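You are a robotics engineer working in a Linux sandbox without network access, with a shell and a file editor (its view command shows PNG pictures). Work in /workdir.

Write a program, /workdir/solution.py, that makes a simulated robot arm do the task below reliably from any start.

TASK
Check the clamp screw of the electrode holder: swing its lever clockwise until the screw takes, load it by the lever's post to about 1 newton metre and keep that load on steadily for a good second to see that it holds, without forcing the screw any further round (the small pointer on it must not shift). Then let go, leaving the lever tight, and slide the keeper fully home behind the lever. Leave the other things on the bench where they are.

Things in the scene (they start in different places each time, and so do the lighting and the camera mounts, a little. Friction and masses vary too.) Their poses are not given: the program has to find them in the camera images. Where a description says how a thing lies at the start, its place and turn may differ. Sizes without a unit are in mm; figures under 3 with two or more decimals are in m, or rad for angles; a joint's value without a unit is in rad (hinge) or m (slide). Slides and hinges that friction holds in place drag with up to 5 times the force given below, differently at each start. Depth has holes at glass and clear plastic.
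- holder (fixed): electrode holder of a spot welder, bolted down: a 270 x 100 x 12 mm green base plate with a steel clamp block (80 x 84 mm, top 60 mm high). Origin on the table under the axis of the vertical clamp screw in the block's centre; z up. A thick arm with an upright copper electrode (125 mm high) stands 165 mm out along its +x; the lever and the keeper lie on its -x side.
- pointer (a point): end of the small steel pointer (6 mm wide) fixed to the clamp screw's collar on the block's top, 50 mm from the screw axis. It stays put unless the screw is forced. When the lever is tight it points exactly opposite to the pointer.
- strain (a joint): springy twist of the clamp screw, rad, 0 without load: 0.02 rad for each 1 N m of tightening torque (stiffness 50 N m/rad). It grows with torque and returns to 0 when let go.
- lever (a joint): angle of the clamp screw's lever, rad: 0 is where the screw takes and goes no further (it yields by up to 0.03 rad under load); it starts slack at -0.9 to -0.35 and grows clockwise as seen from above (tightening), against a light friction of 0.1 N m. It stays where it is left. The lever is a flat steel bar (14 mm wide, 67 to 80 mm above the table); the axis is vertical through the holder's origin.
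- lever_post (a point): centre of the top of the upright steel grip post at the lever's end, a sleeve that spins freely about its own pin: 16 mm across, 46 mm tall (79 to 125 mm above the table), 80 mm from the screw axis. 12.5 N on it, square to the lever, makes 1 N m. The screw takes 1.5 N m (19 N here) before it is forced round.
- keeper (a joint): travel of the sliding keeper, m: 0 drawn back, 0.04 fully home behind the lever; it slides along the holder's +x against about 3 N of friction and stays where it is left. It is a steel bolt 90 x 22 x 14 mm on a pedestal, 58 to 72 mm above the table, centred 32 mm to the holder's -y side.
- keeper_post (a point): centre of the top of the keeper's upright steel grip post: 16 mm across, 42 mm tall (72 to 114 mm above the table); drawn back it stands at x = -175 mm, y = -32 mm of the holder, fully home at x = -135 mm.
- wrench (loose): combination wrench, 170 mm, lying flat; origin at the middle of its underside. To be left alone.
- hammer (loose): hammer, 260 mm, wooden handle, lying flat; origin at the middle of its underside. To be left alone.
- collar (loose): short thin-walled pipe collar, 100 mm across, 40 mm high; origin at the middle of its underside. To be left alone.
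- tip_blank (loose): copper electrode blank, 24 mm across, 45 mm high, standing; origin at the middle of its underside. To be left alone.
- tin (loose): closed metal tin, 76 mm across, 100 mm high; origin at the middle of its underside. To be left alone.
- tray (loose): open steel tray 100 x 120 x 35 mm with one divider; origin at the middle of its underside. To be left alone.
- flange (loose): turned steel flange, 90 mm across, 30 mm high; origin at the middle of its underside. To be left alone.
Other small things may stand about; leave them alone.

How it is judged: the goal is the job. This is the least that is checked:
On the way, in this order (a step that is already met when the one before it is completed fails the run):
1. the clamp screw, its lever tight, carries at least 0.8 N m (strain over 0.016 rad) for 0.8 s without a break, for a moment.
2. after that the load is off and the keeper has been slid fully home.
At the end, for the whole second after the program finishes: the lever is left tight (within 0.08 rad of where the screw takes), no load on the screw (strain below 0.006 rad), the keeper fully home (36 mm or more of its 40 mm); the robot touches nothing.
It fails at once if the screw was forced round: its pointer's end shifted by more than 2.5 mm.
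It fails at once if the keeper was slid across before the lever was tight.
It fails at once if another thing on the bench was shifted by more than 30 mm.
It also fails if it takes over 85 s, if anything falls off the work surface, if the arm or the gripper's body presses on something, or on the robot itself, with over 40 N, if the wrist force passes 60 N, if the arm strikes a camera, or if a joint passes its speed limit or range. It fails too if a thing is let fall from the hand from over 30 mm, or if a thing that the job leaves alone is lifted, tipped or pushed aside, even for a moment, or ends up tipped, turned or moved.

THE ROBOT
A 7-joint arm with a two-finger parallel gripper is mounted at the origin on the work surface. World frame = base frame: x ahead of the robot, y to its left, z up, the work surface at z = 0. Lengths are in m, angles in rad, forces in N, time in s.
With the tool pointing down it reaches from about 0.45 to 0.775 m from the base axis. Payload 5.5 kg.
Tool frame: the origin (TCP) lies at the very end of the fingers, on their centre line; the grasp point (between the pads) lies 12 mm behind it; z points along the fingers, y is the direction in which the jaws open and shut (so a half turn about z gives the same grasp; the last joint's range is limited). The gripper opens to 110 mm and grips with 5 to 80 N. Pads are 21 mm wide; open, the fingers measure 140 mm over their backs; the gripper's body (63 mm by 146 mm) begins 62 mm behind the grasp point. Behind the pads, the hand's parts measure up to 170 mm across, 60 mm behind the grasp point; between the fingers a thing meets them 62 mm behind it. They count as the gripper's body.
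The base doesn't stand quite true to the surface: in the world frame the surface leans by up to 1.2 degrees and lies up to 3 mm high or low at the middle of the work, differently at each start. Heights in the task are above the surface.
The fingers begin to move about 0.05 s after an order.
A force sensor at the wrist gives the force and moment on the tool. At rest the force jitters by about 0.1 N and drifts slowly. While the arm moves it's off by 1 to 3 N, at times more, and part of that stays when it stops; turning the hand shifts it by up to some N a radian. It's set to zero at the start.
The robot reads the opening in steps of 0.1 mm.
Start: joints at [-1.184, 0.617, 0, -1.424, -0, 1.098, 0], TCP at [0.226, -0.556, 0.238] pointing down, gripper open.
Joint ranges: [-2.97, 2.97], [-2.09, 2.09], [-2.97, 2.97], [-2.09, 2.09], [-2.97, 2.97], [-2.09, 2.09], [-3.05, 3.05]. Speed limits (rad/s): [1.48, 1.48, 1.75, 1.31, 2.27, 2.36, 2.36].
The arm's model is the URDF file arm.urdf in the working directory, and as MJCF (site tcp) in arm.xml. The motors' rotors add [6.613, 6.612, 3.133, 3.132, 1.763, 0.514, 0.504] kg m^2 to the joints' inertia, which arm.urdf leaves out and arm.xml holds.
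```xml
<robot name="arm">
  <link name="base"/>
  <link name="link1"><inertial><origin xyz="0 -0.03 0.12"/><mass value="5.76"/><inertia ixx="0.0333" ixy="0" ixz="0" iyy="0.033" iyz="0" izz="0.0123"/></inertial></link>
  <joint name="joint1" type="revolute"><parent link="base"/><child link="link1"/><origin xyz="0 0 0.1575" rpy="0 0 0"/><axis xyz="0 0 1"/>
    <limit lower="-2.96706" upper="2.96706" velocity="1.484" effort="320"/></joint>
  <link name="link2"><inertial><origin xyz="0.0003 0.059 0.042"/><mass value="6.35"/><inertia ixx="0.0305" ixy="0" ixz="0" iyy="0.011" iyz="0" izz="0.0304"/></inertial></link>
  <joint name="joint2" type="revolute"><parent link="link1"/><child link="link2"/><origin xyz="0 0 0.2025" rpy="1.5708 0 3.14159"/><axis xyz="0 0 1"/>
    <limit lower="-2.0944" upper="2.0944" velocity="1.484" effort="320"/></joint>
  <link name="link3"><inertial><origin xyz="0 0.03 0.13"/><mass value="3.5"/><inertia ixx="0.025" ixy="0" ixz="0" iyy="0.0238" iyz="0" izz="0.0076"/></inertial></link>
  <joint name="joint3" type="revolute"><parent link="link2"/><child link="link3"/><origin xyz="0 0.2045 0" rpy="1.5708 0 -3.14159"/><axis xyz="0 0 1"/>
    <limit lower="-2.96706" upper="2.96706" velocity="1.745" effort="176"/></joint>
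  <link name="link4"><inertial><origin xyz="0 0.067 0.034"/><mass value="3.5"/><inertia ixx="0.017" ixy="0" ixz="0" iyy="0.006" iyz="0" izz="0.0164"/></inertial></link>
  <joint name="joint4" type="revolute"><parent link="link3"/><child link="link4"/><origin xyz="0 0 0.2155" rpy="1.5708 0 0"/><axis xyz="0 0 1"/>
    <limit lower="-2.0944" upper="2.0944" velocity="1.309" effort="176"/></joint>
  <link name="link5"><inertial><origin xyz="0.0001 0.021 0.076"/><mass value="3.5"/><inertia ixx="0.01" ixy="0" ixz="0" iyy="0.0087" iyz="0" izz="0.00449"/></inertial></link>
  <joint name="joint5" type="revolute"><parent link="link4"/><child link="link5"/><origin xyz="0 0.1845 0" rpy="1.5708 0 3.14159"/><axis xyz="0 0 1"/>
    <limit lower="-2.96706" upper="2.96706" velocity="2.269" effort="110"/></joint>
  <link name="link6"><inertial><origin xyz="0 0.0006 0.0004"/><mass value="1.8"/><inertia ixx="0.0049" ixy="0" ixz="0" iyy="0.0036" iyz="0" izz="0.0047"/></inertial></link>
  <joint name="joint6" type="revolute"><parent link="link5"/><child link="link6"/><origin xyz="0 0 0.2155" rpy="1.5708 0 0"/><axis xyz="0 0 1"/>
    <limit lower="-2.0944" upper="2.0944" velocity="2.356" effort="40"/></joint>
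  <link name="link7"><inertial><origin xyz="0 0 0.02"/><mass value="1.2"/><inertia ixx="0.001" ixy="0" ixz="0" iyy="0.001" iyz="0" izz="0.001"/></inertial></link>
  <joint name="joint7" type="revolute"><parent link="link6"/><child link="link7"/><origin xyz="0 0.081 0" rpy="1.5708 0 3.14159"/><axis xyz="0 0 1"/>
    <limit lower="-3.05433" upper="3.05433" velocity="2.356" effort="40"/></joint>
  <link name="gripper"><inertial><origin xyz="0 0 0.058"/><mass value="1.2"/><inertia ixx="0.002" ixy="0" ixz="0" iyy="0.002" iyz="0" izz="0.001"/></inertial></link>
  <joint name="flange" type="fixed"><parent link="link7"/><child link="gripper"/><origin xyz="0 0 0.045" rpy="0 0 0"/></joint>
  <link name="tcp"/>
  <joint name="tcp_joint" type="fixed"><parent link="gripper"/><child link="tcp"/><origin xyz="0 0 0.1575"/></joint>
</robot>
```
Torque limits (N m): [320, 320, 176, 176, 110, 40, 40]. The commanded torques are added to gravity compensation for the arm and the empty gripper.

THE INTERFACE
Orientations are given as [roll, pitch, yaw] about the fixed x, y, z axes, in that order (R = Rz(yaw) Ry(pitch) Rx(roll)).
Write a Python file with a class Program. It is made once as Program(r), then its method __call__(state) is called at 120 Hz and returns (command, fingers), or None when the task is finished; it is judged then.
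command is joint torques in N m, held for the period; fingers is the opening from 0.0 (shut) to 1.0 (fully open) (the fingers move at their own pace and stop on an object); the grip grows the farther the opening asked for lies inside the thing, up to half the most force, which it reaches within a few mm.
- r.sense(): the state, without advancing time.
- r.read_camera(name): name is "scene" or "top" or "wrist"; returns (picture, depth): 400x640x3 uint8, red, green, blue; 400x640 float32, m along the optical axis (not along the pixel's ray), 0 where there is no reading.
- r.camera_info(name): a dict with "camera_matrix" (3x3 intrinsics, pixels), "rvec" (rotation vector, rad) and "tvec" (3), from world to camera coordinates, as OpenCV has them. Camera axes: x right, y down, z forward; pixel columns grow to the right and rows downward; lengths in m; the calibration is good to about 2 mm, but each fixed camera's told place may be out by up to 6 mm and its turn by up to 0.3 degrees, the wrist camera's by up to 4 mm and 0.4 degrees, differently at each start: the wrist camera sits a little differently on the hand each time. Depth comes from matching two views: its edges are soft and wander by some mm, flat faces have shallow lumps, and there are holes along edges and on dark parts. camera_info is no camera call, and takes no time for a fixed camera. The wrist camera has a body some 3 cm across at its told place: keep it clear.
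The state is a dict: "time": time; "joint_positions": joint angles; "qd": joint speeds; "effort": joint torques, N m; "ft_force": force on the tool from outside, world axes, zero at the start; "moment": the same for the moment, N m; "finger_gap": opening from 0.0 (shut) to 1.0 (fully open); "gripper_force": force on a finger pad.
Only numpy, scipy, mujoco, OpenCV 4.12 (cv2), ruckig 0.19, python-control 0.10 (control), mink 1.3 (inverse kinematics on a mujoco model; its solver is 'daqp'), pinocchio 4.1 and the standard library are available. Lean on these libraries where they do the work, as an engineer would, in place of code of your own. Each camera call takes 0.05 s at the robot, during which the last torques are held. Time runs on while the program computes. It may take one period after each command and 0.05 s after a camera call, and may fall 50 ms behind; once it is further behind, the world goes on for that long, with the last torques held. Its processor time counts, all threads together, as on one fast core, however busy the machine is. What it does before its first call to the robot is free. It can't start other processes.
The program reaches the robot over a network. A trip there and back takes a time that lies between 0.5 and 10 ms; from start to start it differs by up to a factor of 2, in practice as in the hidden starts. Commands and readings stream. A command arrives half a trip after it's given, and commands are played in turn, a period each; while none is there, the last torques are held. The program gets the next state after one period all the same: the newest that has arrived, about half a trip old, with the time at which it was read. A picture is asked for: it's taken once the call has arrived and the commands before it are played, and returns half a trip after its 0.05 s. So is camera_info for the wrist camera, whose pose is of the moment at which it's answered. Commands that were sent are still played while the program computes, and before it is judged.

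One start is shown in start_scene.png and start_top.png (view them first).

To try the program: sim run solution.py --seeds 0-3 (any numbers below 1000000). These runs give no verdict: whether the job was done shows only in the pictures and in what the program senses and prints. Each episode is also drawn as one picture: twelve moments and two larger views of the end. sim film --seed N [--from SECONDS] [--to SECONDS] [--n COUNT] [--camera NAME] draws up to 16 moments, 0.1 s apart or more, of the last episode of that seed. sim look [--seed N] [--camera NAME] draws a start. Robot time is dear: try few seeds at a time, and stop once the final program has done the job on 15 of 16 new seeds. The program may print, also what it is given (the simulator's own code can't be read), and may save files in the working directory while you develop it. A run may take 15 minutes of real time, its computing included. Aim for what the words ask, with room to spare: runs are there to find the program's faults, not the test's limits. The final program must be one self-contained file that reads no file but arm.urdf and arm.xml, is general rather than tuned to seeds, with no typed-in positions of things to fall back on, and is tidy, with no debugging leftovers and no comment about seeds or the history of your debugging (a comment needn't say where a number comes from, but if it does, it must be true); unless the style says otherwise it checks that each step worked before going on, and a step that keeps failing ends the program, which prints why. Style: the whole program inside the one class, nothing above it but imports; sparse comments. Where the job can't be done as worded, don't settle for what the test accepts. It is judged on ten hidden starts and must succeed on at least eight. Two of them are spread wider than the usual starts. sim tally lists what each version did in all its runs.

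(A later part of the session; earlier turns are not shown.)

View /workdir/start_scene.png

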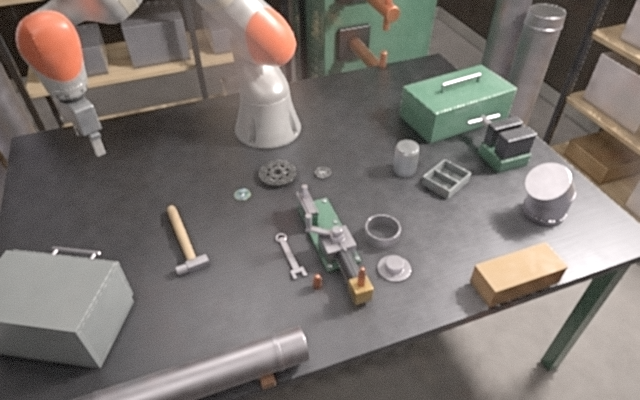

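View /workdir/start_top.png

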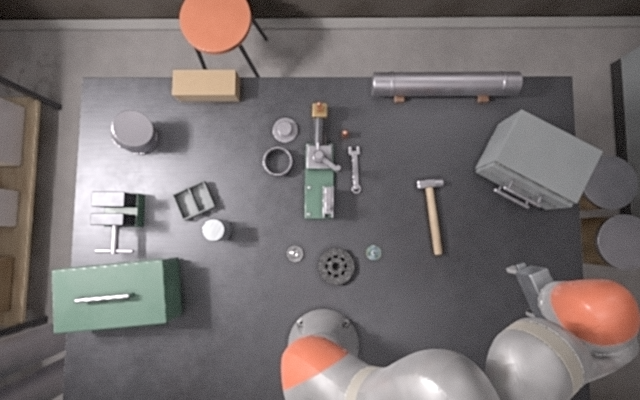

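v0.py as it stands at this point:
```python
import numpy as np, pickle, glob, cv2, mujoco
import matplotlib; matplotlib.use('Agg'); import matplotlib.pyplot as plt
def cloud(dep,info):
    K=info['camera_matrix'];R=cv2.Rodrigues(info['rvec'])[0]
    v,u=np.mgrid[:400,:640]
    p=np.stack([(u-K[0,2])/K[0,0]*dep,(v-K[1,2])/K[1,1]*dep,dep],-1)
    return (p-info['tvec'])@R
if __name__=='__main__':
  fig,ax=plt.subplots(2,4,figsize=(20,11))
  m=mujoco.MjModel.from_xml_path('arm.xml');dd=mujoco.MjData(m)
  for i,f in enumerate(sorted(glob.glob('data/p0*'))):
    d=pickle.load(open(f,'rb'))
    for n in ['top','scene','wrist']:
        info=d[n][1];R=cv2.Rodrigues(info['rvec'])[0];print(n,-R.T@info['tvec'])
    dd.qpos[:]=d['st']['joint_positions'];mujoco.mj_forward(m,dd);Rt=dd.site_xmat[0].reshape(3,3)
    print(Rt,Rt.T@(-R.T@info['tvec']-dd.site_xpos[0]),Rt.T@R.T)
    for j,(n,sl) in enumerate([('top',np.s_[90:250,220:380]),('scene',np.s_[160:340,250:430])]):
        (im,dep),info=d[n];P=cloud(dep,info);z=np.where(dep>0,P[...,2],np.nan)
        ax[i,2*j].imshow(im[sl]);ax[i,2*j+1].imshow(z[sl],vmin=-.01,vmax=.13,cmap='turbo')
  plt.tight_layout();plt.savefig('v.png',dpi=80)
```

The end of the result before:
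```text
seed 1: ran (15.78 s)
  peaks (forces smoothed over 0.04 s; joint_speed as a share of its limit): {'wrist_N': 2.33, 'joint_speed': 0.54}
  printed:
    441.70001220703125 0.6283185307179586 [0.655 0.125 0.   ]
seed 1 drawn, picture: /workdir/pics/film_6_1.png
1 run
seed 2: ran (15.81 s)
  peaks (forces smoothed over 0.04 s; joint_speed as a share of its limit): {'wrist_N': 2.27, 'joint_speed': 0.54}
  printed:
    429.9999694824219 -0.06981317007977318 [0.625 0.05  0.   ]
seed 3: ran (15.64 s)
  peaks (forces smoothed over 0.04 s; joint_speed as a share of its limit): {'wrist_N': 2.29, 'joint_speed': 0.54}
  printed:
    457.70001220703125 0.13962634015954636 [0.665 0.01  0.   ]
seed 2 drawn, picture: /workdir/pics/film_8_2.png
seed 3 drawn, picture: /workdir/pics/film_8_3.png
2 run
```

```bash
cd /workdir; cat > v1.py <<'E'
from v0 import *
fs=sorted(glob.glob('data/p1*'))
fig,ax=plt.subplots(4,3,figsize=(21,16))
o,yaw,shots,log=pickle.load(open(fs[0],'rb'))
R=np.array([[np.cos(yaw),-np.sin(yaw),0],[np.sin(yaw),np.cos(yaw),0],[0,0,1]])
for i,(n,im,dep,info,q) in enumerate(shots[1:]):
    P=(cloud(dep,info)-o)@R
    ax[i,0].imshow(im);ax[i,1].imshow(np.where(dep>0,P[...,2],np.nan),vmin=-.01,vmax=.13,cmap='turbo')
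    p=P[dep>0];p=p[p[:,2]<.14];p=p[np.argsort(p[:,2])]
    ax[i,2].scatter(p[:,0],p[:,1],c=p[:,2],s=1,vmin=-.01,vmax=.13,cmap='turbo');ax[i,2].axis([-.23,.21,-.13,.13]);ax[i,2].set_aspect(1);ax[i,2].grid()
plt.tight_layout();plt.savefig('v.png',dpi=90)
fig,ax=plt.subplots(4,3,figsize=(21,14))
for j,f in enumerate(fs):
    log=pickle.load(open(f,'rb'))[3];t=log[:,0]
    ax[0,j].plot(t,log[:,1:8]-log[:,8:15]);ax[1,j].plot(t,log[:,15:18]);ax[2,j].plot(t,log[:,21:28]);ax[3,j].plot(t,log[:,8:15])
plt.tight_layout();plt.savefig('w.png',dpi=80)
E
python3 v1.py
```

View /workdir/v.png

View /workdir/w.png

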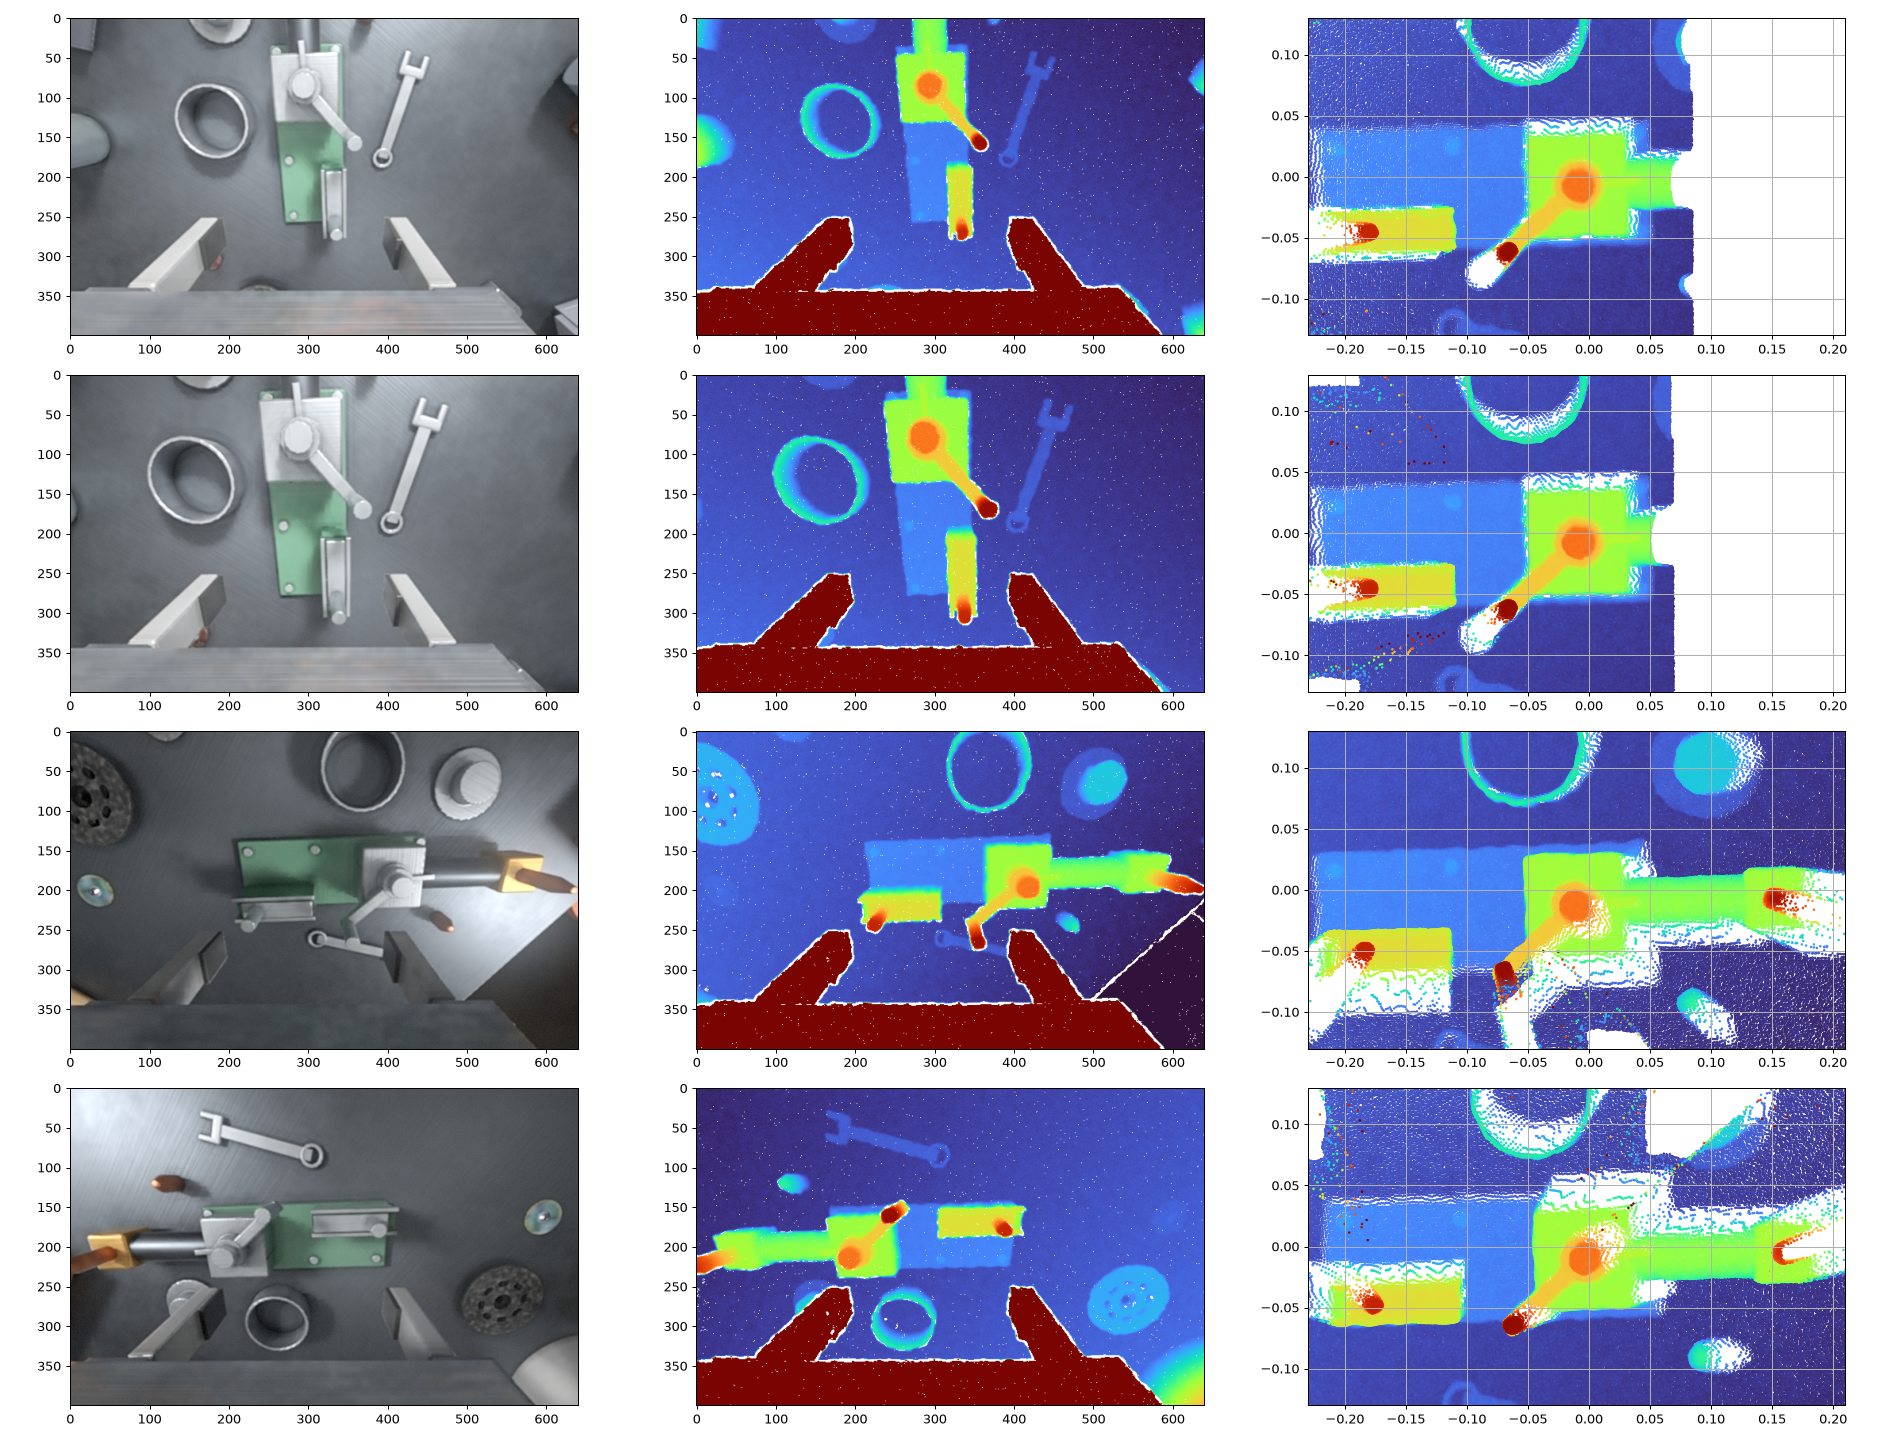

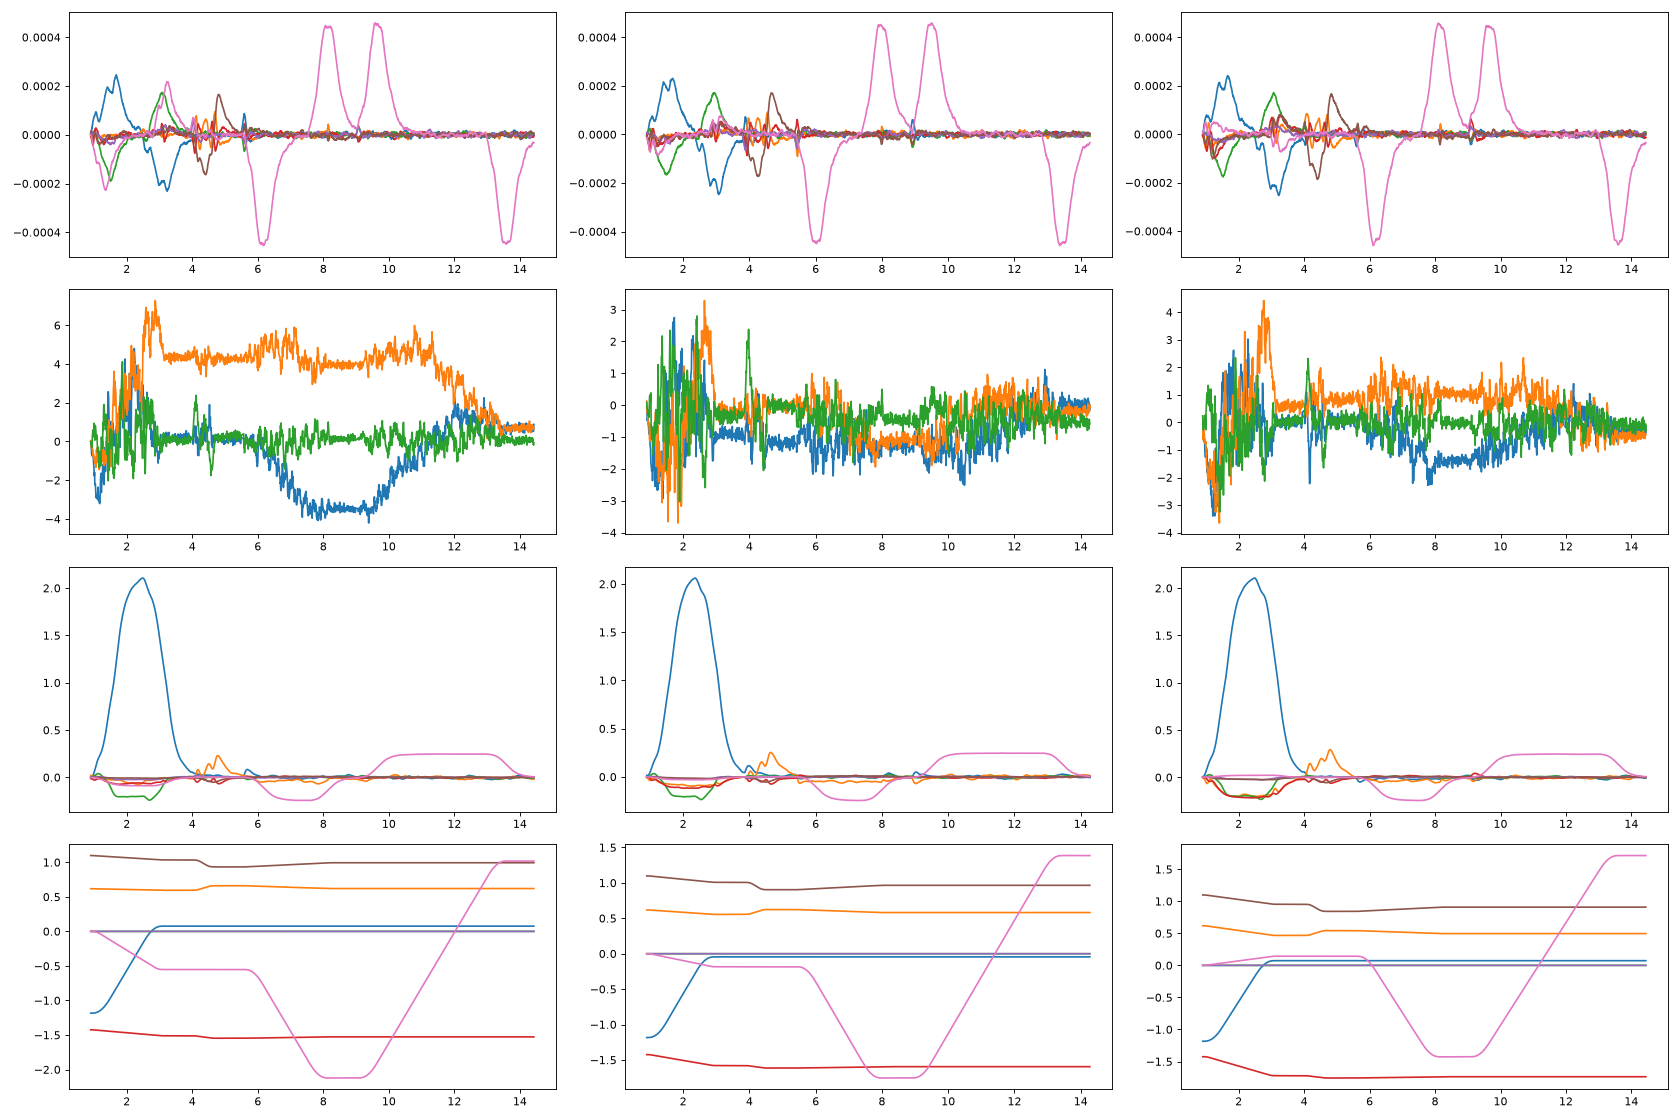

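```bash
cd /workdir; cat > solution.py <<'E'
import cv2
import mink
import mujoco
import numpy as np
from ruckig import InputParameter, Ruckig, Trajectory
from scipy.spatial.transform import Rotation


class Program:
    """Tightens and load-tests the clamp screw, then slides the keeper home.

    The steps are generators that yield once per control period.
    """

    DT = 1 / 120
    KP, KD = 500.0, 36.0
    OPENING = 0.110
    CELL, GRID_CORNER, GRID_SHAPE, TEMPLATE_HALF = 0.005, (0.0, -0.75), (220, 300), 44
    CLEAR_HEIGHT = 0.19

    POST_WIDTH = 0.016
    LEVER_RADIUS, LEVER_TOP, SCREW_TOP = 0.080, 0.125, 0.090
    KEEPER_X, KEEPER_Y, KEEPER_TOP, KEEPER_STROKE = -0.175, -0.032, 0.114, 0.040

    SEAT_FORCE, TEST_FORCE, KEEPER_FORCE = 9.5, 13.0, 22.0
    HOLD_TIME = 1.5

    class Failure(Exception):
        """A step did not work and may be tried again."""

    class Abort(Exception):
        """The job cannot go on."""

    def __init__(self, r):
        self.r = r
        self.model = mujoco.MjModel.from_xml_path("arm.xml")
        self.model.opt.gravity[:] = 0
        self.data = mujoco.MjData(self.model)
        self.mass, self.jacobian = np.zeros((7, 7)), np.zeros((6, 7))
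        self.ik = mink.Configuration(self.model)
        self.tool_task = mink.FrameTask("tcp", "site", position_cost=1.0, orientation_cost=0.05)
        self.elbow_task = mink.PostureTask(self.model, cost=[0, 0, 0.05, 0, 0, 0, 0])
        self.elbow_task.set_target(np.zeros(7))
        self.limits = [mink.ConfigurationLimit(self.model, min_distance_from_limits=0.06)]
        self.templates = [(yaw, self.template(yaw)) for yaw in np.radians(np.arange(-180, 180, 4))]
        self.q_ref, self.v_ref, self.a_ref = None, np.zeros(7), np.zeros(7)
        self.servo_force, self.wrist_force = np.zeros(3), np.zeros(3)
        self.fingers = 1.0
        self.at_post = False
        self.script = self.job()

    def __call__(self, state):
        self.state = state
        self.data.qpos[:], self.data.qvel[:] = state["joint_positions"], state["qd"]
        mujoco.mj_forward(self.model, self.data)
        mujoco.mj_fullM(self.model, self.data, self.mass)
        mujoco.mj_jacSite(self.model, self.data, self.jacobian[:3], self.jacobian[3:], 0)
        self.tcp = self.data.site_xpos[0].copy()
        if self.q_ref is None:
            self.q_ref = self.data.qpos.copy()
        try:
            next(self.script)
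        except StopIteration:
            return None
        feedback = self.mass @ (self.KP * (self.q_ref - self.data.qpos) + self.KD * (self.v_ref - self.data.qvel))
        # Two measures of the force the tool exerts: the servo's has no offset, the wrist's is more direct.
        wrench = np.linalg.lstsq(self.jacobian.T, feedback, rcond=None)[0]
        self.servo_force += 0.25 * (wrench[:3] - self.servo_force)
        self.wrist_force += 0.25 * (-np.asarray(state["ft_force"]) - self.wrist_force)
        return feedback + self.mass @ self.a_ref + self.data.qfrc_bias, self.fingers

    # The job

    def job(self):
        try:
            for step in (self.find_holder, self.survey, self.tighten, self.slide_keeper):
                yield from self.attempt(step)
            print("Done: the screw held, the lever is tight and the keeper is home.")
        except self.Abort as why:
            print(f"Stopped: {why}")
            yield from self.leave_post()

    def attempt(self, step, tries=3):
        for _ in range(tries):
            try:
                return (yield from step())
            except self.Failure as why:
                print(f"{step.__name__}: {why}")
                yield from self.leave_post()
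        raise self.Abort(f"{step.__name__} failed {tries} times")

    def require(self, condition, complaint):
        if not condition:
            raise self.Failure(complaint)

    def tighten(self):
        yield from self.look()
        yield from self.take_post(self.lever_post, self.yaw)
        yield from self.push(self.tangent, self.SEAT_FORCE, lambda: self.lever_angle(self.tcp) * -self.LEVER_RADIUS)
        seated = self.lever_angle(self.tcp)
        self.require(abs(seated) < 0.07, f"the lever stopped at {seated:.2f} rad")
        yield from self.test_load()
        yield from self.leave_post()
        yield from self.look(again=True)
        left = self.lever_angle(self.lever_post)
        self.require(abs(left) < 0.05, f"the lever was left at {left:.2f} rad")

    def test_load(self):
        # The wrist sensor is zeroed with the post free, right where the load goes on.
        yield from self.relax()
        yield from self.set_gap(self.POST_WIDTH + 0.008)
        yield from self.wait(0.3)
        zero = np.zeros(3)
        for _ in self.wait(0.25):
            zero += self.wrist_force * self.DT / 0.25
            yield
        yield from self.grip()

        held, deadline = [], self.state["time"] + 8
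        while len(held) * self.DT < self.HOLD_TIME:
            self.require(self.state["time"] < deadline, "the load did not settle")
            along = self.tangent()
            load = (self.wrist_force - zero) @ along
            angle = self.lever_angle(self.tcp)
            held = held + [(load, angle)] if abs(load - self.TEST_FORCE) < 1.0 else []
            if angle > 0.12 or (held and angle - held[0][1] > 0.015):
                raise self.Abort("the screw gives way under the test load")
            room = min(self.TEST_FORCE - load, self.TEST_FORCE + 2.5 - self.servo_force @ along)
            yield from self.comply(along, np.clip(0.0015 * room, -0.006, 0.006))
        torque = np.array(held)[:, 0] * self.LEVER_RADIUS
        print(f"Held {torque.min():.2f} to {torque.max():.2f} N m for {self.HOLD_TIME} s; "
              f"the lever crept {held[-1][1] - held[0][1]:.4f} rad.")

    def slide_keeper(self):
        yield from self.look()
        if abs(self.lever_angle(self.lever_post)) > 0.05:
            raise self.Abort("the lever is no longer tight")
        yield from self.take_post(self.keeper_post, self.yaw + np.pi / 2)
        home = self.world(self.KEEPER_X + self.KEEPER_STROKE, self.KEEPER_Y, 0)
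        along = self.axes[:, 0]
        yield from self.push(lambda: along, self.KEEPER_FORCE, lambda: (home - self.tcp) @ along)
        yield from self.leave_post()
        yield from self.look(again=True)
        self.require(self.travel > self.KEEPER_STROKE - 0.002, f"the keeper is only {self.travel * 1000:.0f} mm in")
        print(f"Seen at the end: lever {self.lever_angle(self.lever_post):.3f} rad, keeper {self.travel * 1000:.1f} mm.")

    # The holder's frame

    def set_frame(self, origin, up, yaw):
        y = np.cross(up, [np.cos(yaw), np.sin(yaw), 0])
        y /= np.linalg.norm(y)
        self.origin, self.up, self.yaw = origin, up, yaw
        self.axes = np.column_stack([np.cross(y, up), y, up])

    def world(self, *point):
        return self.origin + self.axes @ point

    def local(self, points):
        return (points - self.origin) @ self.axes

    def lever_angle(self, post):
        x, y, _ = self.local(post)
        return np.arctan2(y, -x)

    def tangent(self):
        angle = self.lever_angle(self.tcp)
        return self.axes @ [np.sin(angle), np.cos(angle), 0]

    # Seeing

    def cloud(self, camera):
        info = self.r.camera_info(camera)
        depth = self.r.read_camera(camera)[1]
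        k = np.asarray(info["camera_matrix"])
        v, u = np.nonzero(depth > 0)
        z = depth[v, u]
        points = np.column_stack([(u - k[0, 2]) / k[0, 0] * z, (v - k[1, 2]) / k[1, 1] * z, z])
        return (points - info["tvec"]) @ Rotation.from_rotvec(info["rvec"]).as_matrix()

    def table(self, points):
        """The work surface's unit normal, and its offset along that normal."""
        points = points[::11]
        points = points[(points[:, 0] > 0.2) & (np.hypot(points[:, 0], points[:, 1]) < 0.85)]
        design = np.column_stack([points[:, :2], np.ones(len(points))])
        fit = np.zeros(3)
        for band in (0.03, 0.015, 0.008, 0.005, 0.004):
            near = abs(points[:, 2] - design @ fit) < band
            self.require(near.sum() > 300, "the work surface is not in view")
            fit = np.linalg.lstsq(design[near], points[near, 2], rcond=None)[0]
        normal = np.array([-fit[0], -fit[1], 1])
        return normal / np.linalg.norm(normal), fit[2] / np.linalg.norm(normal)

    def template(self, yaw):
        """The holder from above: positive where it is tall, negative on the low ground beside it."""
        n = self.TEMPLATE_HALF
        a, b = np.mgrid[-n:n + 1, -n:n + 1] * self.CELL
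        x, y = a * np.cos(yaw) + b * np.sin(yaw), b * np.cos(yaw) - a * np.sin(yaw)
        block = (abs(x) < 0.040) & (abs(y) < 0.042)
        arm = (x > 0) & (x < 0.185) & (abs(y) < 0.017)
        keeper = (abs(x + 0.150) < 0.045) & (abs(y - self.KEEPER_Y) < 0.014)
        ground = (abs(x) < 0.2) & (abs(y) < 0.06)
        tall = block | arm | keeper
        return (np.where(tall, 1.0, -0.7 * ground) / tall.sum()).astype(np.float32)

    def find_holder(self):
        yield from self.wait(0.1)
        points = self.cloud("top")
        up, level = self.table(points)
        height = points @ up - level
        cells = np.round((points[(height > 0.035) & (height < 0.14), :2] - self.GRID_CORNER) / self.CELL).astype(int)
        cells = cells[((cells >= 0) & (cells < self.GRID_SHAPE)).all(axis=1)]
        tall = np.zeros(self.GRID_SHAPE, np.float32)
        tall[cells[:, 0], cells[:, 1]] = 1
        matches = []
        for yaw, template in self.templates:
            _, score, _, (column, row) = cv2.minMaxLoc(cv2.matchTemplate(tall, template, cv2.TM_CCORR))
            matches.append((score, yaw, row, column))
            yield
        score, yaw, *cell = max(matches)
        self.require(score > 0.45, f"no holder in the top view (best match {score:.2f})")
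        xy = self.GRID_CORNER + (np.array(cell) + self.TEMPLATE_HALF) * self.CELL
        self.set_frame(np.append(xy, (level - xy @ up[:2]) / up[2]), up, yaw)

    def round_top(self, points, height, region, top, radius, name):
        """Centre of a round top face that stands `top` above the table, within `region`."""
        keep = region & (height > top - 0.007) & (height < top + 0.008)
        self.require(keep.sum() > 30, f"the {name} is not in view")
        face = points[keep]
        centre = np.median(face, axis=0)
        for _ in range(3):
            near = np.linalg.norm(face - centre, axis=1) < radius + 0.004
            self.require(near.sum() > 30, f"the {name} is not clear")
            centre = face[near].mean(axis=0)
        return centre

    def landmarks(self):
        """Tops of the screw, the lever's post and the keeper's post, and the table's normal."""
        points = self.cloud("wrist")
        up, level = self.table(points)
        height = points @ up - level
        raised = (height > 0.07) & (height < 0.14)
        points, height = points[raised], height[raised]
        x, y, _ = self.local(points).T
        out = np.hypot(x, y)
        screw = self.round_top(points, height, out < 0.04, self.SCREW_TOP + 0.002, 0.014, "screw")
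        lever = self.round_top(points, height, (abs(out - self.LEVER_RADIUS) < 0.03) & (x < 0),
                               self.LEVER_TOP, self.POST_WIDTH / 2, "lever's post")
        keeper = self.round_top(points, height, (abs(x + 0.16) < 0.05) & (abs(y - self.KEEPER_Y) < 0.04),
                                self.KEEPER_TOP, self.POST_WIDTH / 2, "keeper's post")
        return np.array([screw, lever, keeper]), up

    def go_to_view(self, side):
        """Puts the wrist camera, which sits 80 mm beside the fingers, over the lever and the keeper."""
        spot = self.world(-0.085, -0.025, self.CLEAR_HEIGHT)
        rotation = self.pointing_down(np.arctan2(spot[1], spot[0]) + side * np.pi / 2)
        yield from self.move_joints(spot + 0.08 * rotation[:, 0], rotation)
        yield from self.wait(0.2)

    def survey(self):
        # Two views half a turn apart cancel, and so measure, the wrist camera's mounting error.
        yield from self.go_to_view(-1)
        first, first_up = self.landmarks()
        yield from self.go_to_view(1)
        second, second_up = self.landmarks()
        self.camera_shift = (first - second).mean(axis=0) / 2
        self.require(np.linalg.norm(self.camera_shift) < 0.012, "the two wrist views disagree")
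        up = first_up + second_up
        self.adopt((first + second) / 2, up / np.linalg.norm(up))

    def look(self, again=False):
        if again or not self.fresh:
            yield from self.go_to_view(1)
            self.adopt(self.landmarks()[0] + self.camera_shift, self.up)

    def adopt(self, marks, up):
        screw, lever, keeper = marks
        to_lever, to_keeper = (p - screw - up * ((p - screw) @ up) for p in (lever, keeper))
        keeper_x = -np.sqrt(max(to_keeper @ to_keeper - self.KEEPER_Y ** 2, 0))
        travel = keeper_x - self.KEEPER_X
        self.require(abs(np.linalg.norm(to_lever) - self.LEVER_RADIUS) < 0.005
                     and -0.005 < travel < self.KEEPER_STROKE + 0.005, "what is seen does not fit the holder")
        yaw = np.arctan2(to_keeper[1], to_keeper[0]) - np.arctan2(self.KEEPER_Y, keeper_x)
        self.set_frame(screw - self.SCREW_TOP * up, up, yaw)
        self.lever_post, self.keeper_post, self.travel = lever, keeper, travel
        self.fresh = True

    # Handling a post

    def take_post(self, top, yaw):
        self.fresh = False
        bearing = np.arctan2(top[1], top[0])
        yaws = bearing + (yaw - bearing + np.pi / 2) % np.pi - np.pi / 2 + np.array([-np.pi, 0, np.pi])
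        yaws = yaws[abs(yaws - bearing) < 2.6]
        yaw = yaws[np.argmin(abs(bearing - yaws - self.q_ref[6]))]
        self.fingers = 0.045 / self.OPENING
        yield from self.move_joints(top + 0.04 * self.up, self.pointing_down(yaw))
        self.at_post = True
        yield from self.move_line(top - 0.025 * self.up, guard=10.0)
        yield from self.grip()

    def grip(self):
        self.fingers = (self.POST_WIDTH - 0.004) / self.OPENING
        yield from self.settle_fingers()
        gap = self.state["finger_gap"] * self.OPENING
        self.require(abs(gap - self.POST_WIDTH) < 0.003 and self.state["gripper_force"] > 5,
                     f"no post between the fingers (gap {gap * 1000:.1f} mm)")

    def set_gap(self, gap):
        self.fingers = gap / self.OPENING
        yield from self.settle_fingers()

    def settle_fingers(self):
        yield from self.wait(0.15)
        for _ in range(20):
            before = self.state["finger_gap"]
            yield from self.wait(0.1)
            if abs(self.state["finger_gap"] - before) < 0.002:
                break

    def leave_post(self):
        if self.at_post:
            self.at_post = False
            yield from self.relax()
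            yield from self.set_gap(0.045)
            yield from self.move_line(self.target + (self.CLEAR_HEIGHT - self.local(self.target)[2]) * self.up)
        self.fingers = 1.0

    def comply(self, along, speed):
        """One period of moving along a direction while giving way to forces across it."""
        across = self.servo_force - along * (self.servo_force @ along)
        self.track(self.target + (speed * along - 0.0006 * across) * self.DT)
        yield

    def push(self, direction, limit, to_go):
        """Moves the post until it stalls against `limit`, slowing as its expected stop comes near."""
        speed, trail, deadline = 0.0, [], self.state["time"] + 20
        while True:
            self.require(self.state["time"] < deadline and to_go() > -0.01, "the post met no stop")
            along = direction()
            room = limit - self.servo_force @ along
            speed = min(speed + 0.08 * self.DT, np.clip(1.5 * to_go(), 0.006, 0.025), 0.002 * room)
            trail = trail[-35:] + [self.tcp] if room < 1.0 else []
            if len(trail) > 35 and np.linalg.norm(trail[-1] - trail[0]) < 0.0002:
                return
            yield from self.comply(along, speed)

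    def relax(self):
        for _ in range(round(3 / self.DT)):
            size = np.linalg.norm(self.servo_force)
            if size < 0.6:
                break
            self.track(self.target - self.servo_force / size * min(0.001 * size, 0.012) * self.DT)
            yield
        yield from self.wait(0.05)

    # Moving

    def pointing_down(self, yaw):
        return self.axes @ Rotation.from_euler("yz", [np.pi, yaw - self.yaw]).as_matrix()

    def solve(self, position, rotation, q):
        """One step of inverse kinematics from q."""
        self.ik.update(q)
        self.tool_task.set_target(mink.SE3.from_rotation_and_translation(mink.SO3.from_matrix(rotation), position))
        step = mink.solve_ik(self.ik, [self.tool_task, self.elbow_task], 1.0, "daqp", 1e-6, limits=self.limits)
        return q + step

    def track(self, position):
        q = self.solve(position, self.rotation, self.q_ref)
        self.q_ref, self.v_ref, self.target = q, (q - self.q_ref) / self.DT, position

    def profile(self, start, goal, speed, acceleration):
        """Position, velocity and acceleration at each period of a jerk-limited move."""
        n = len(start)
        move, path = InputParameter(n), Trajectory(n)
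        move.current_position, move.target_position = list(start), list(goal)
        move.max_velocity, move.max_acceleration = list(speed), list(acceleration)
        move.max_jerk = [6 * a for a in acceleration]
        Ruckig(n).calculate(move, path)
        for t in np.arange(self.DT, path.duration + self.DT, self.DT):
            yield np.array(path.at_time(min(t, path.duration)))

    def move_joints(self, position, rotation):
        bearing = np.arctan2(position[1], position[0])
        wrist = bearing - np.arctan2(-rotation[1, 0], -rotation[0, 0])
        q = np.array([bearing, 0.6, 0, -1.5, 0, 1.0, (wrist + np.pi) % (2 * np.pi) - np.pi])
        for _ in range(10):
            q = self.solve(position, rotation, q)
            yield
        self.ik.update(q)
        reached = self.ik.get_transform_frame_to_world("tcp", "site").translation()
        self.require(np.linalg.norm(reached - position) < 0.003, "the place is out of reach")
        for self.q_ref, self.v_ref, self.a_ref in self.profile(self.q_ref, q, [0.8] * 6 + [1.7], [1.6] * 6 + [4.0]):
            yield
        self.target, self.rotation = position, rotation
        yield from self.wait(0.1)

    def move_line(self, goal, guard=np.inf):
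        start, length = self.target, np.linalg.norm(goal - self.target)
        for (done,), _, _ in self.profile([0], [length], [0.08], [0.2]):
            self.require(np.linalg.norm(self.servo_force) < guard, "the hand met something on its way")
            self.track(start + (goal - start) * done / length)
            yield
        yield from self.wait(0.15)

    def wait(self, seconds):
        self.v_ref, self.a_ref = np.zeros(7), np.zeros(7)
        for _ in range(round(seconds / self.DT)):
            yield
E
cat > t1.py <<'E'
import pickle,glob,numpy as np,time
from solution import Program
np.set_printoptions(precision=4,suppress=True)
class R:
    def camera_info(s,n): return s.s[3]
    def read_camera(s,n): return s.s[1],s.s[2]
for f in sorted(glob.glob('data/p1*')):
    o,yaw,shots,log=pickle.load(open(f,'rb'))
    r=R();p=Program(r);r.s=shots[0];t=time.time()
    for _ in p.find_holder():pass
    print(p.origin,p.yaw,p.up,time.time()-t)
    for s in shots[1:]:
        r.s=s;t=time.time();m,up=p.landmarks();t=time.time()-t;p.adopt(m,up)
        P=p.cloud('wrist');u,l=p.table(P)
        print(p.origin,round(p.yaw,4),up,m@u-l,np.hypot(*p.local(m[1])[:2]).round(4),p.lever_angle(m[1]).round(3),p.travel.round(4),round(t,3))
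E
python3 t1.py
```

```text
[ 0.65    0.12   -0.0042] 0.6283185307179586 [ 0.0171 -0.0042  0.9998] 0.07584905624389648
[0.6509 0.1135 0.0047] 0.6598 [0.0193 0.0009 0.9998] [0.096  0.1246 0.1129] 0.0785 -0.712 0.0028 0.012
[0.6512 0.1134 0.0049] 0.6576 [0.0193 0.0008 0.9998] [0.0962 0.1247 0.1129] 0.0787 -0.715 0.0032 0.017
[0.6506 0.1078 0.0044] 0.6585 [0.0173 0.0037 0.9998] [0.0956 0.124  0.1132] 0.0786 -0.716 0.003 0.01
[0.6562 0.1131 0.0046] 0.6568 [ 0.0168 -0.0014  0.9999] [0.0955 0.1247 0.1133] 0.0786 -0.712 0.0027 0.011
[ 0.66    0.01   -0.0001] 0.13962634015954636 [-0.0203 -0.0031  0.9998] 0.06450581550598145
[0.6595 0.0175 0.0091] 0.1235 [-0.0171 -0.0086  0.9998] [0.096  0.1247 0.1131] 0.0784 -0.754 0.0024 0.012
[0.6595 0.0173 0.0095] 0.122 [-0.017  -0.0086  0.9998] [0.0963 0.1247 0.1131] 0.0789 -0.758 0.0024 0.011
[0.6566 0.0175 0.0087] 0.122 [-0.0165 -0.0035  0.9999] [0.0958 0.1245 0.1132] 0.0788 -0.774 0.0027 0.011
[0.6593 0.0145 0.0088] 0.1205 [-0.0222 -0.0081  0.9997] [0.0952 0.1246 0.1135] 0.0785 -0.763 0.0031 0.009
[0.62   0.05   0.0043] -0.06981317007977318 [-0.0052 -0.0145  0.9999] 0.0649251937866211
[0.6118 0.0509 0.0075] -0.0462 [-0.003  -0.0107  0.9999] [0.0957 0.1243 0.1127] 0.0788 -0.487 0.0027 0.011
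[0.612  0.0506 0.0077] -0.0446 [-0.0028 -0.0108  0.9999] [0.096  0.1246 0.1126] 0.0786 -0.479 0.0027 0.015
[0.6133 0.05   0.0076] -0.0432 [-0.0063 -0.0135  0.9999] [0.0954 0.124  0.113 ] 0.0786 -0.485 0.0031 0.01
[0.6127 0.0522 0.0068] -0.0462 [ 0.0001 -0.0141  0.9999] [0.0954 0.1242 0.1131] 0.0788 -0.474 0.0034 0.01
```

```bash
cd /workdir; sed -i 's/0.080, 0.125, 0.090/0.080, 0.125, 0.096/; s/self.SCREW_TOP + 0.002/self.SCREW_TOP/' solution.py; for b in 0.007 0.004 0.002; do sed -i -E "s/height > top - 0\.[0-9]+/height > top - $b/" solution.py; echo $b; python3 t1.py | cut -c1-140; done
cat > v2.py <<'E'
from v0 import *
fs=sorted(glob.glob('data/p1*'))
fig,ax=plt.subplots(2,3,figsize=(21,14))
for j,f in enumerate(fs):
  o,yaw,shots,log=pickle.load(open(f,'rb'))
  n,im,dep,info,q=shots[2];P=cloud(dep,info)
  ax[0,j].imshow(im[:330,200:420]);ax[1,j].imshow(np.where(dep>0,P[...,2],np.nan)[:330,200:420],vmin=.055,vmax=.13,cmap='turbo')
plt.tight_layout();plt.savefig('v.png',dpi=80)
E
python3 v2.py
```

View /workdir/v.png

```text
0.007
[ 0.65    0.12   -0.0042] 0.6283185307179586 [ 0.0171 -0.0042  0.9998] 0.0658118724822998
[ 0.6508  0.1137 -0.0007] 0.6605 [0.0193 0.0009 0.9998] [0.0966 0.1246 0.1129] 0.0787 -0.711 0.0026 0.012
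[ 0.6511  0.1135 -0.0004] 0.6579 [0.0193 0.0008 0.9998] [0.0968 0.1247 0.1129] 0.0788 -0.715 0.0032 0.019
[ 0.651   0.1077 -0.0008] 0.6562 [0.0173 0.0037 0.9998] [0.0964 0.124  0.1132] 0.0786 -0.712 0.0027 0.01
[ 0.6563  0.1136 -0.0005] 0.6586 [ 0.0168 -0.0014  0.9999] [0.0964 0.1247 0.1133] 0.0792 -0.71 0.0022 0.01
[ 0.66    0.01   -0.0001] 0.13962634015954636 [-0.0203 -0.0031  0.9998] 0.06550908088684082
[0.6595 0.0177 0.0038] 0.1245 [-0.0171 -0.0086  0.9998] [0.0967 0.1247 0.1131] 0.0784 -0.756 0.0025 0.012
[0.6596 0.0175 0.0041] 0.123 [-0.017  -0.0086  0.9998] [0.0968 0.1247 0.1131] 0.0791 -0.758 0.0023 0.011
[0.657  0.0174 0.0035] 0.1206 [-0.0165 -0.0035  0.9999] [0.0965 0.1245 0.1132] 0.0788 -0.77 0.0024 0.01
[0.6599 0.0153 0.0039] 0.1247 [-0.0222 -0.0081  0.9997] [0.0962 0.1246 0.1135] 0.0794 -0.761 0.0024 0.01
[0.62   0.05   0.0043] -0.06981317007977318 [-0.0052 -0.0145  0.9999] 0.06684446334838867
[0.6117 0.051  0.0024] -0.0461 [-0.003  -0.0107  0.9999] [0.0966 0.1243 0.1127] 0.0788 -0.488 0.0028 0.012
[0.612  0.0507 0.0023] -0.0444 [-0.0028 -0.0108  0.9999] [0.0967 0.1246 0.1126] 0.0786 -0.479 0.0027 0.014
[0.6137 0.0497 0.0022] -0.0451 [-0.0063 -0.0135  0.9999] [0.0961 0.124  0.113 ] 0.0787 -0.481 0.0028 0.011
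[0.6131 0.0526 0.0017] -0.0439 [ 0.0001 -0.0141  0.9999] [0.0962 0.1242 0.1131] 0.0794 -0.473 0.0029 0.012
0.004
[ 0.65    0.12   -0.0042] 0.6283185307179586 [ 0.0171 -0.0042  0.9998] 0.06281018257141113
[ 0.6508  0.1136 -0.0002] 0.6595 [0.0193 0.0009 0.9998] [0.0971 0.1251 0.1136] 0.0787 -0.713 0.0025 0.012
[ 0.6511  0.1135 -0.0001] 0.6584 [0.0193 0.0008 0.9998] [0.0972 0.1252 0.1137] 0.079 -0.716 0.0027 0.013
[ 0.6514  0.1077 -0.0004] 0.6574 [0.0173 0.0037 0.9998] [0.0969 0.1246 0.1139] 0.0786 -0.711 0.0021 0.011
[0.6564 0.1142 0.    ] 0.6606 [ 0.0168 -0.0014  0.9999] [0.0969 0.1252 0.114 ] 0.0796 -0.708 0.0018 0.011
[ 0.66    0.01   -0.0001] 0.13962634015954636 [-0.0203 -0.0031  0.9998] 0.061029672622680664
[0.6594 0.0176 0.0043] 0.1243 [-0.0171 -0.0086  0.9998] [0.0972 0.1251 0.1139] 0.0784 -0.756 0.0022 0.012
[0.6596 0.0175 0.0044] 0.1238 [-0.017  -0.0086  0.9998] [0.0972 0.1252 0.1139] 0.0791 -0.757 0.0017 0.012
[0.6573 0.0171 0.004 ] 0.121 [-0.0165 -0.0035  0.9999] [0.0971 0.125  0.114 ] 0.079 -0.768 0.002 0.011
[0.66   0.0157 0.0046] 0.1251 [-0.0222 -0.0081  0.9997] [0.0969 0.1251 0.114 ] 0.0796 -0.761 0.002 0.011
[0.62   0.05   0.0043] -0.06981317007977318 [-0.0052 -0.0145  0.9999] 0.0563204288482666
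[0.6117 0.0508 0.0027] -0.0468 [-0.003  -0.0107  0.9999] [0.097  0.1249 0.1134] 0.079 -0.486 0.0026 0.011
[0.612  0.0508 0.0027] -0.0441 [-0.0028 -0.0108  0.9999] [0.097  0.1249 0.1134] 0.0787 -0.479 0.0021 0.013
[0.6139 0.0495 0.0028] -0.0449 [-0.0063 -0.0135  0.9999] [0.0967 0.1246 0.1137] 0.079 -0.481 0.0024 0.01
[0.6135 0.0528 0.0022] -0.0433 [ 0.0001 -0.0141  0.9999] [0.0967 0.1247 0.1137] 0.0796 -0.473 0.0025 0.011
0.002
[ 0.65    0.12   -0.0042] 0.6283185307179586 [ 0.0171 -0.0042  0.9998] 0.062038421630859375
[0.6509 0.1136 0.0001] 0.6586 [0.0193 0.0009 0.9998] [0.0974 0.1253 0.114 ] 0.0787 -0.711 0.002 0.014
[0.6511 0.1135 0.0001] 0.6577 [0.0193 0.0008 0.9998] [0.0974 0.1254 0.1141] 0.0791 -0.716 0.0023 0.012
[ 0.6515  0.1076 -0.    ] 0.6575 [0.0173 0.0037 0.9998] [0.0972 0.1251 0.1142] 0.0786 -0.709 0.002 0.01
[0.6565 0.1144 0.0004] 0.6615 [ 0.0168 -0.0014  0.9999] [0.0972 0.1254 0.1142] 0.0798 -0.706 0.0014 0.011
[ 0.66    0.01   -0.0001] 0.13962634015954636 [-0.0203 -0.0031  0.9998] 0.059073448181152344
[0.6594 0.0176 0.0045] 0.1252 [-0.0171 -0.0086  0.9998] [0.0974 0.1253 0.1144] 0.0784 -0.754 0.002 0.012
[0.6596 0.0175 0.0046] 0.1234 [-0.017  -0.0086  0.9998] [0.0974 0.1254 0.1144] 0.079 -0.758 0.0017 0.011
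[0.6576 0.0171 0.0043] 0.1215 [-0.0165 -0.0035  0.9999] [0.0973 0.1254 0.1143] 0.0794 -0.766 0.0016 0.011
[0.6602 0.0159 0.005 ] 0.1251 [-0.0222 -0.0081  0.9997] [0.0973 0.1253 0.1144] 0.08 -0.762 0.0019 0.01
[0.62   0.05   0.0043] -0.06981317007977318 [-0.0052 -0.0145  0.9999] 0.05680489540100098
[0.6116 0.0508 0.003 ] -0.0473 [-0.003  -0.0107  0.9999] [0.0972 0.1252 0.1139] 0.0788 -0.486 0.0026 0.011
[0.612  0.0507 0.0029] -0.0431 [-0.0028 -0.0108  0.9999] [0.0972 0.1252 0.114 ] 0.0788 -0.477 0.0018 0.014
[0.6139 0.0494 0.0031] -0.0441 [-0.0063 -0.0135  0.9999] [0.097  0.1249 0.1141] 0.079 -0.48 0.0023 0.011
[0.6136 0.0528 0.0025] -0.0446 [ 0.0001 -0.0141  0.9999] [0.0971 0.1251 0.114 ] 0.0797 -0.474 0.0024 0.01
```

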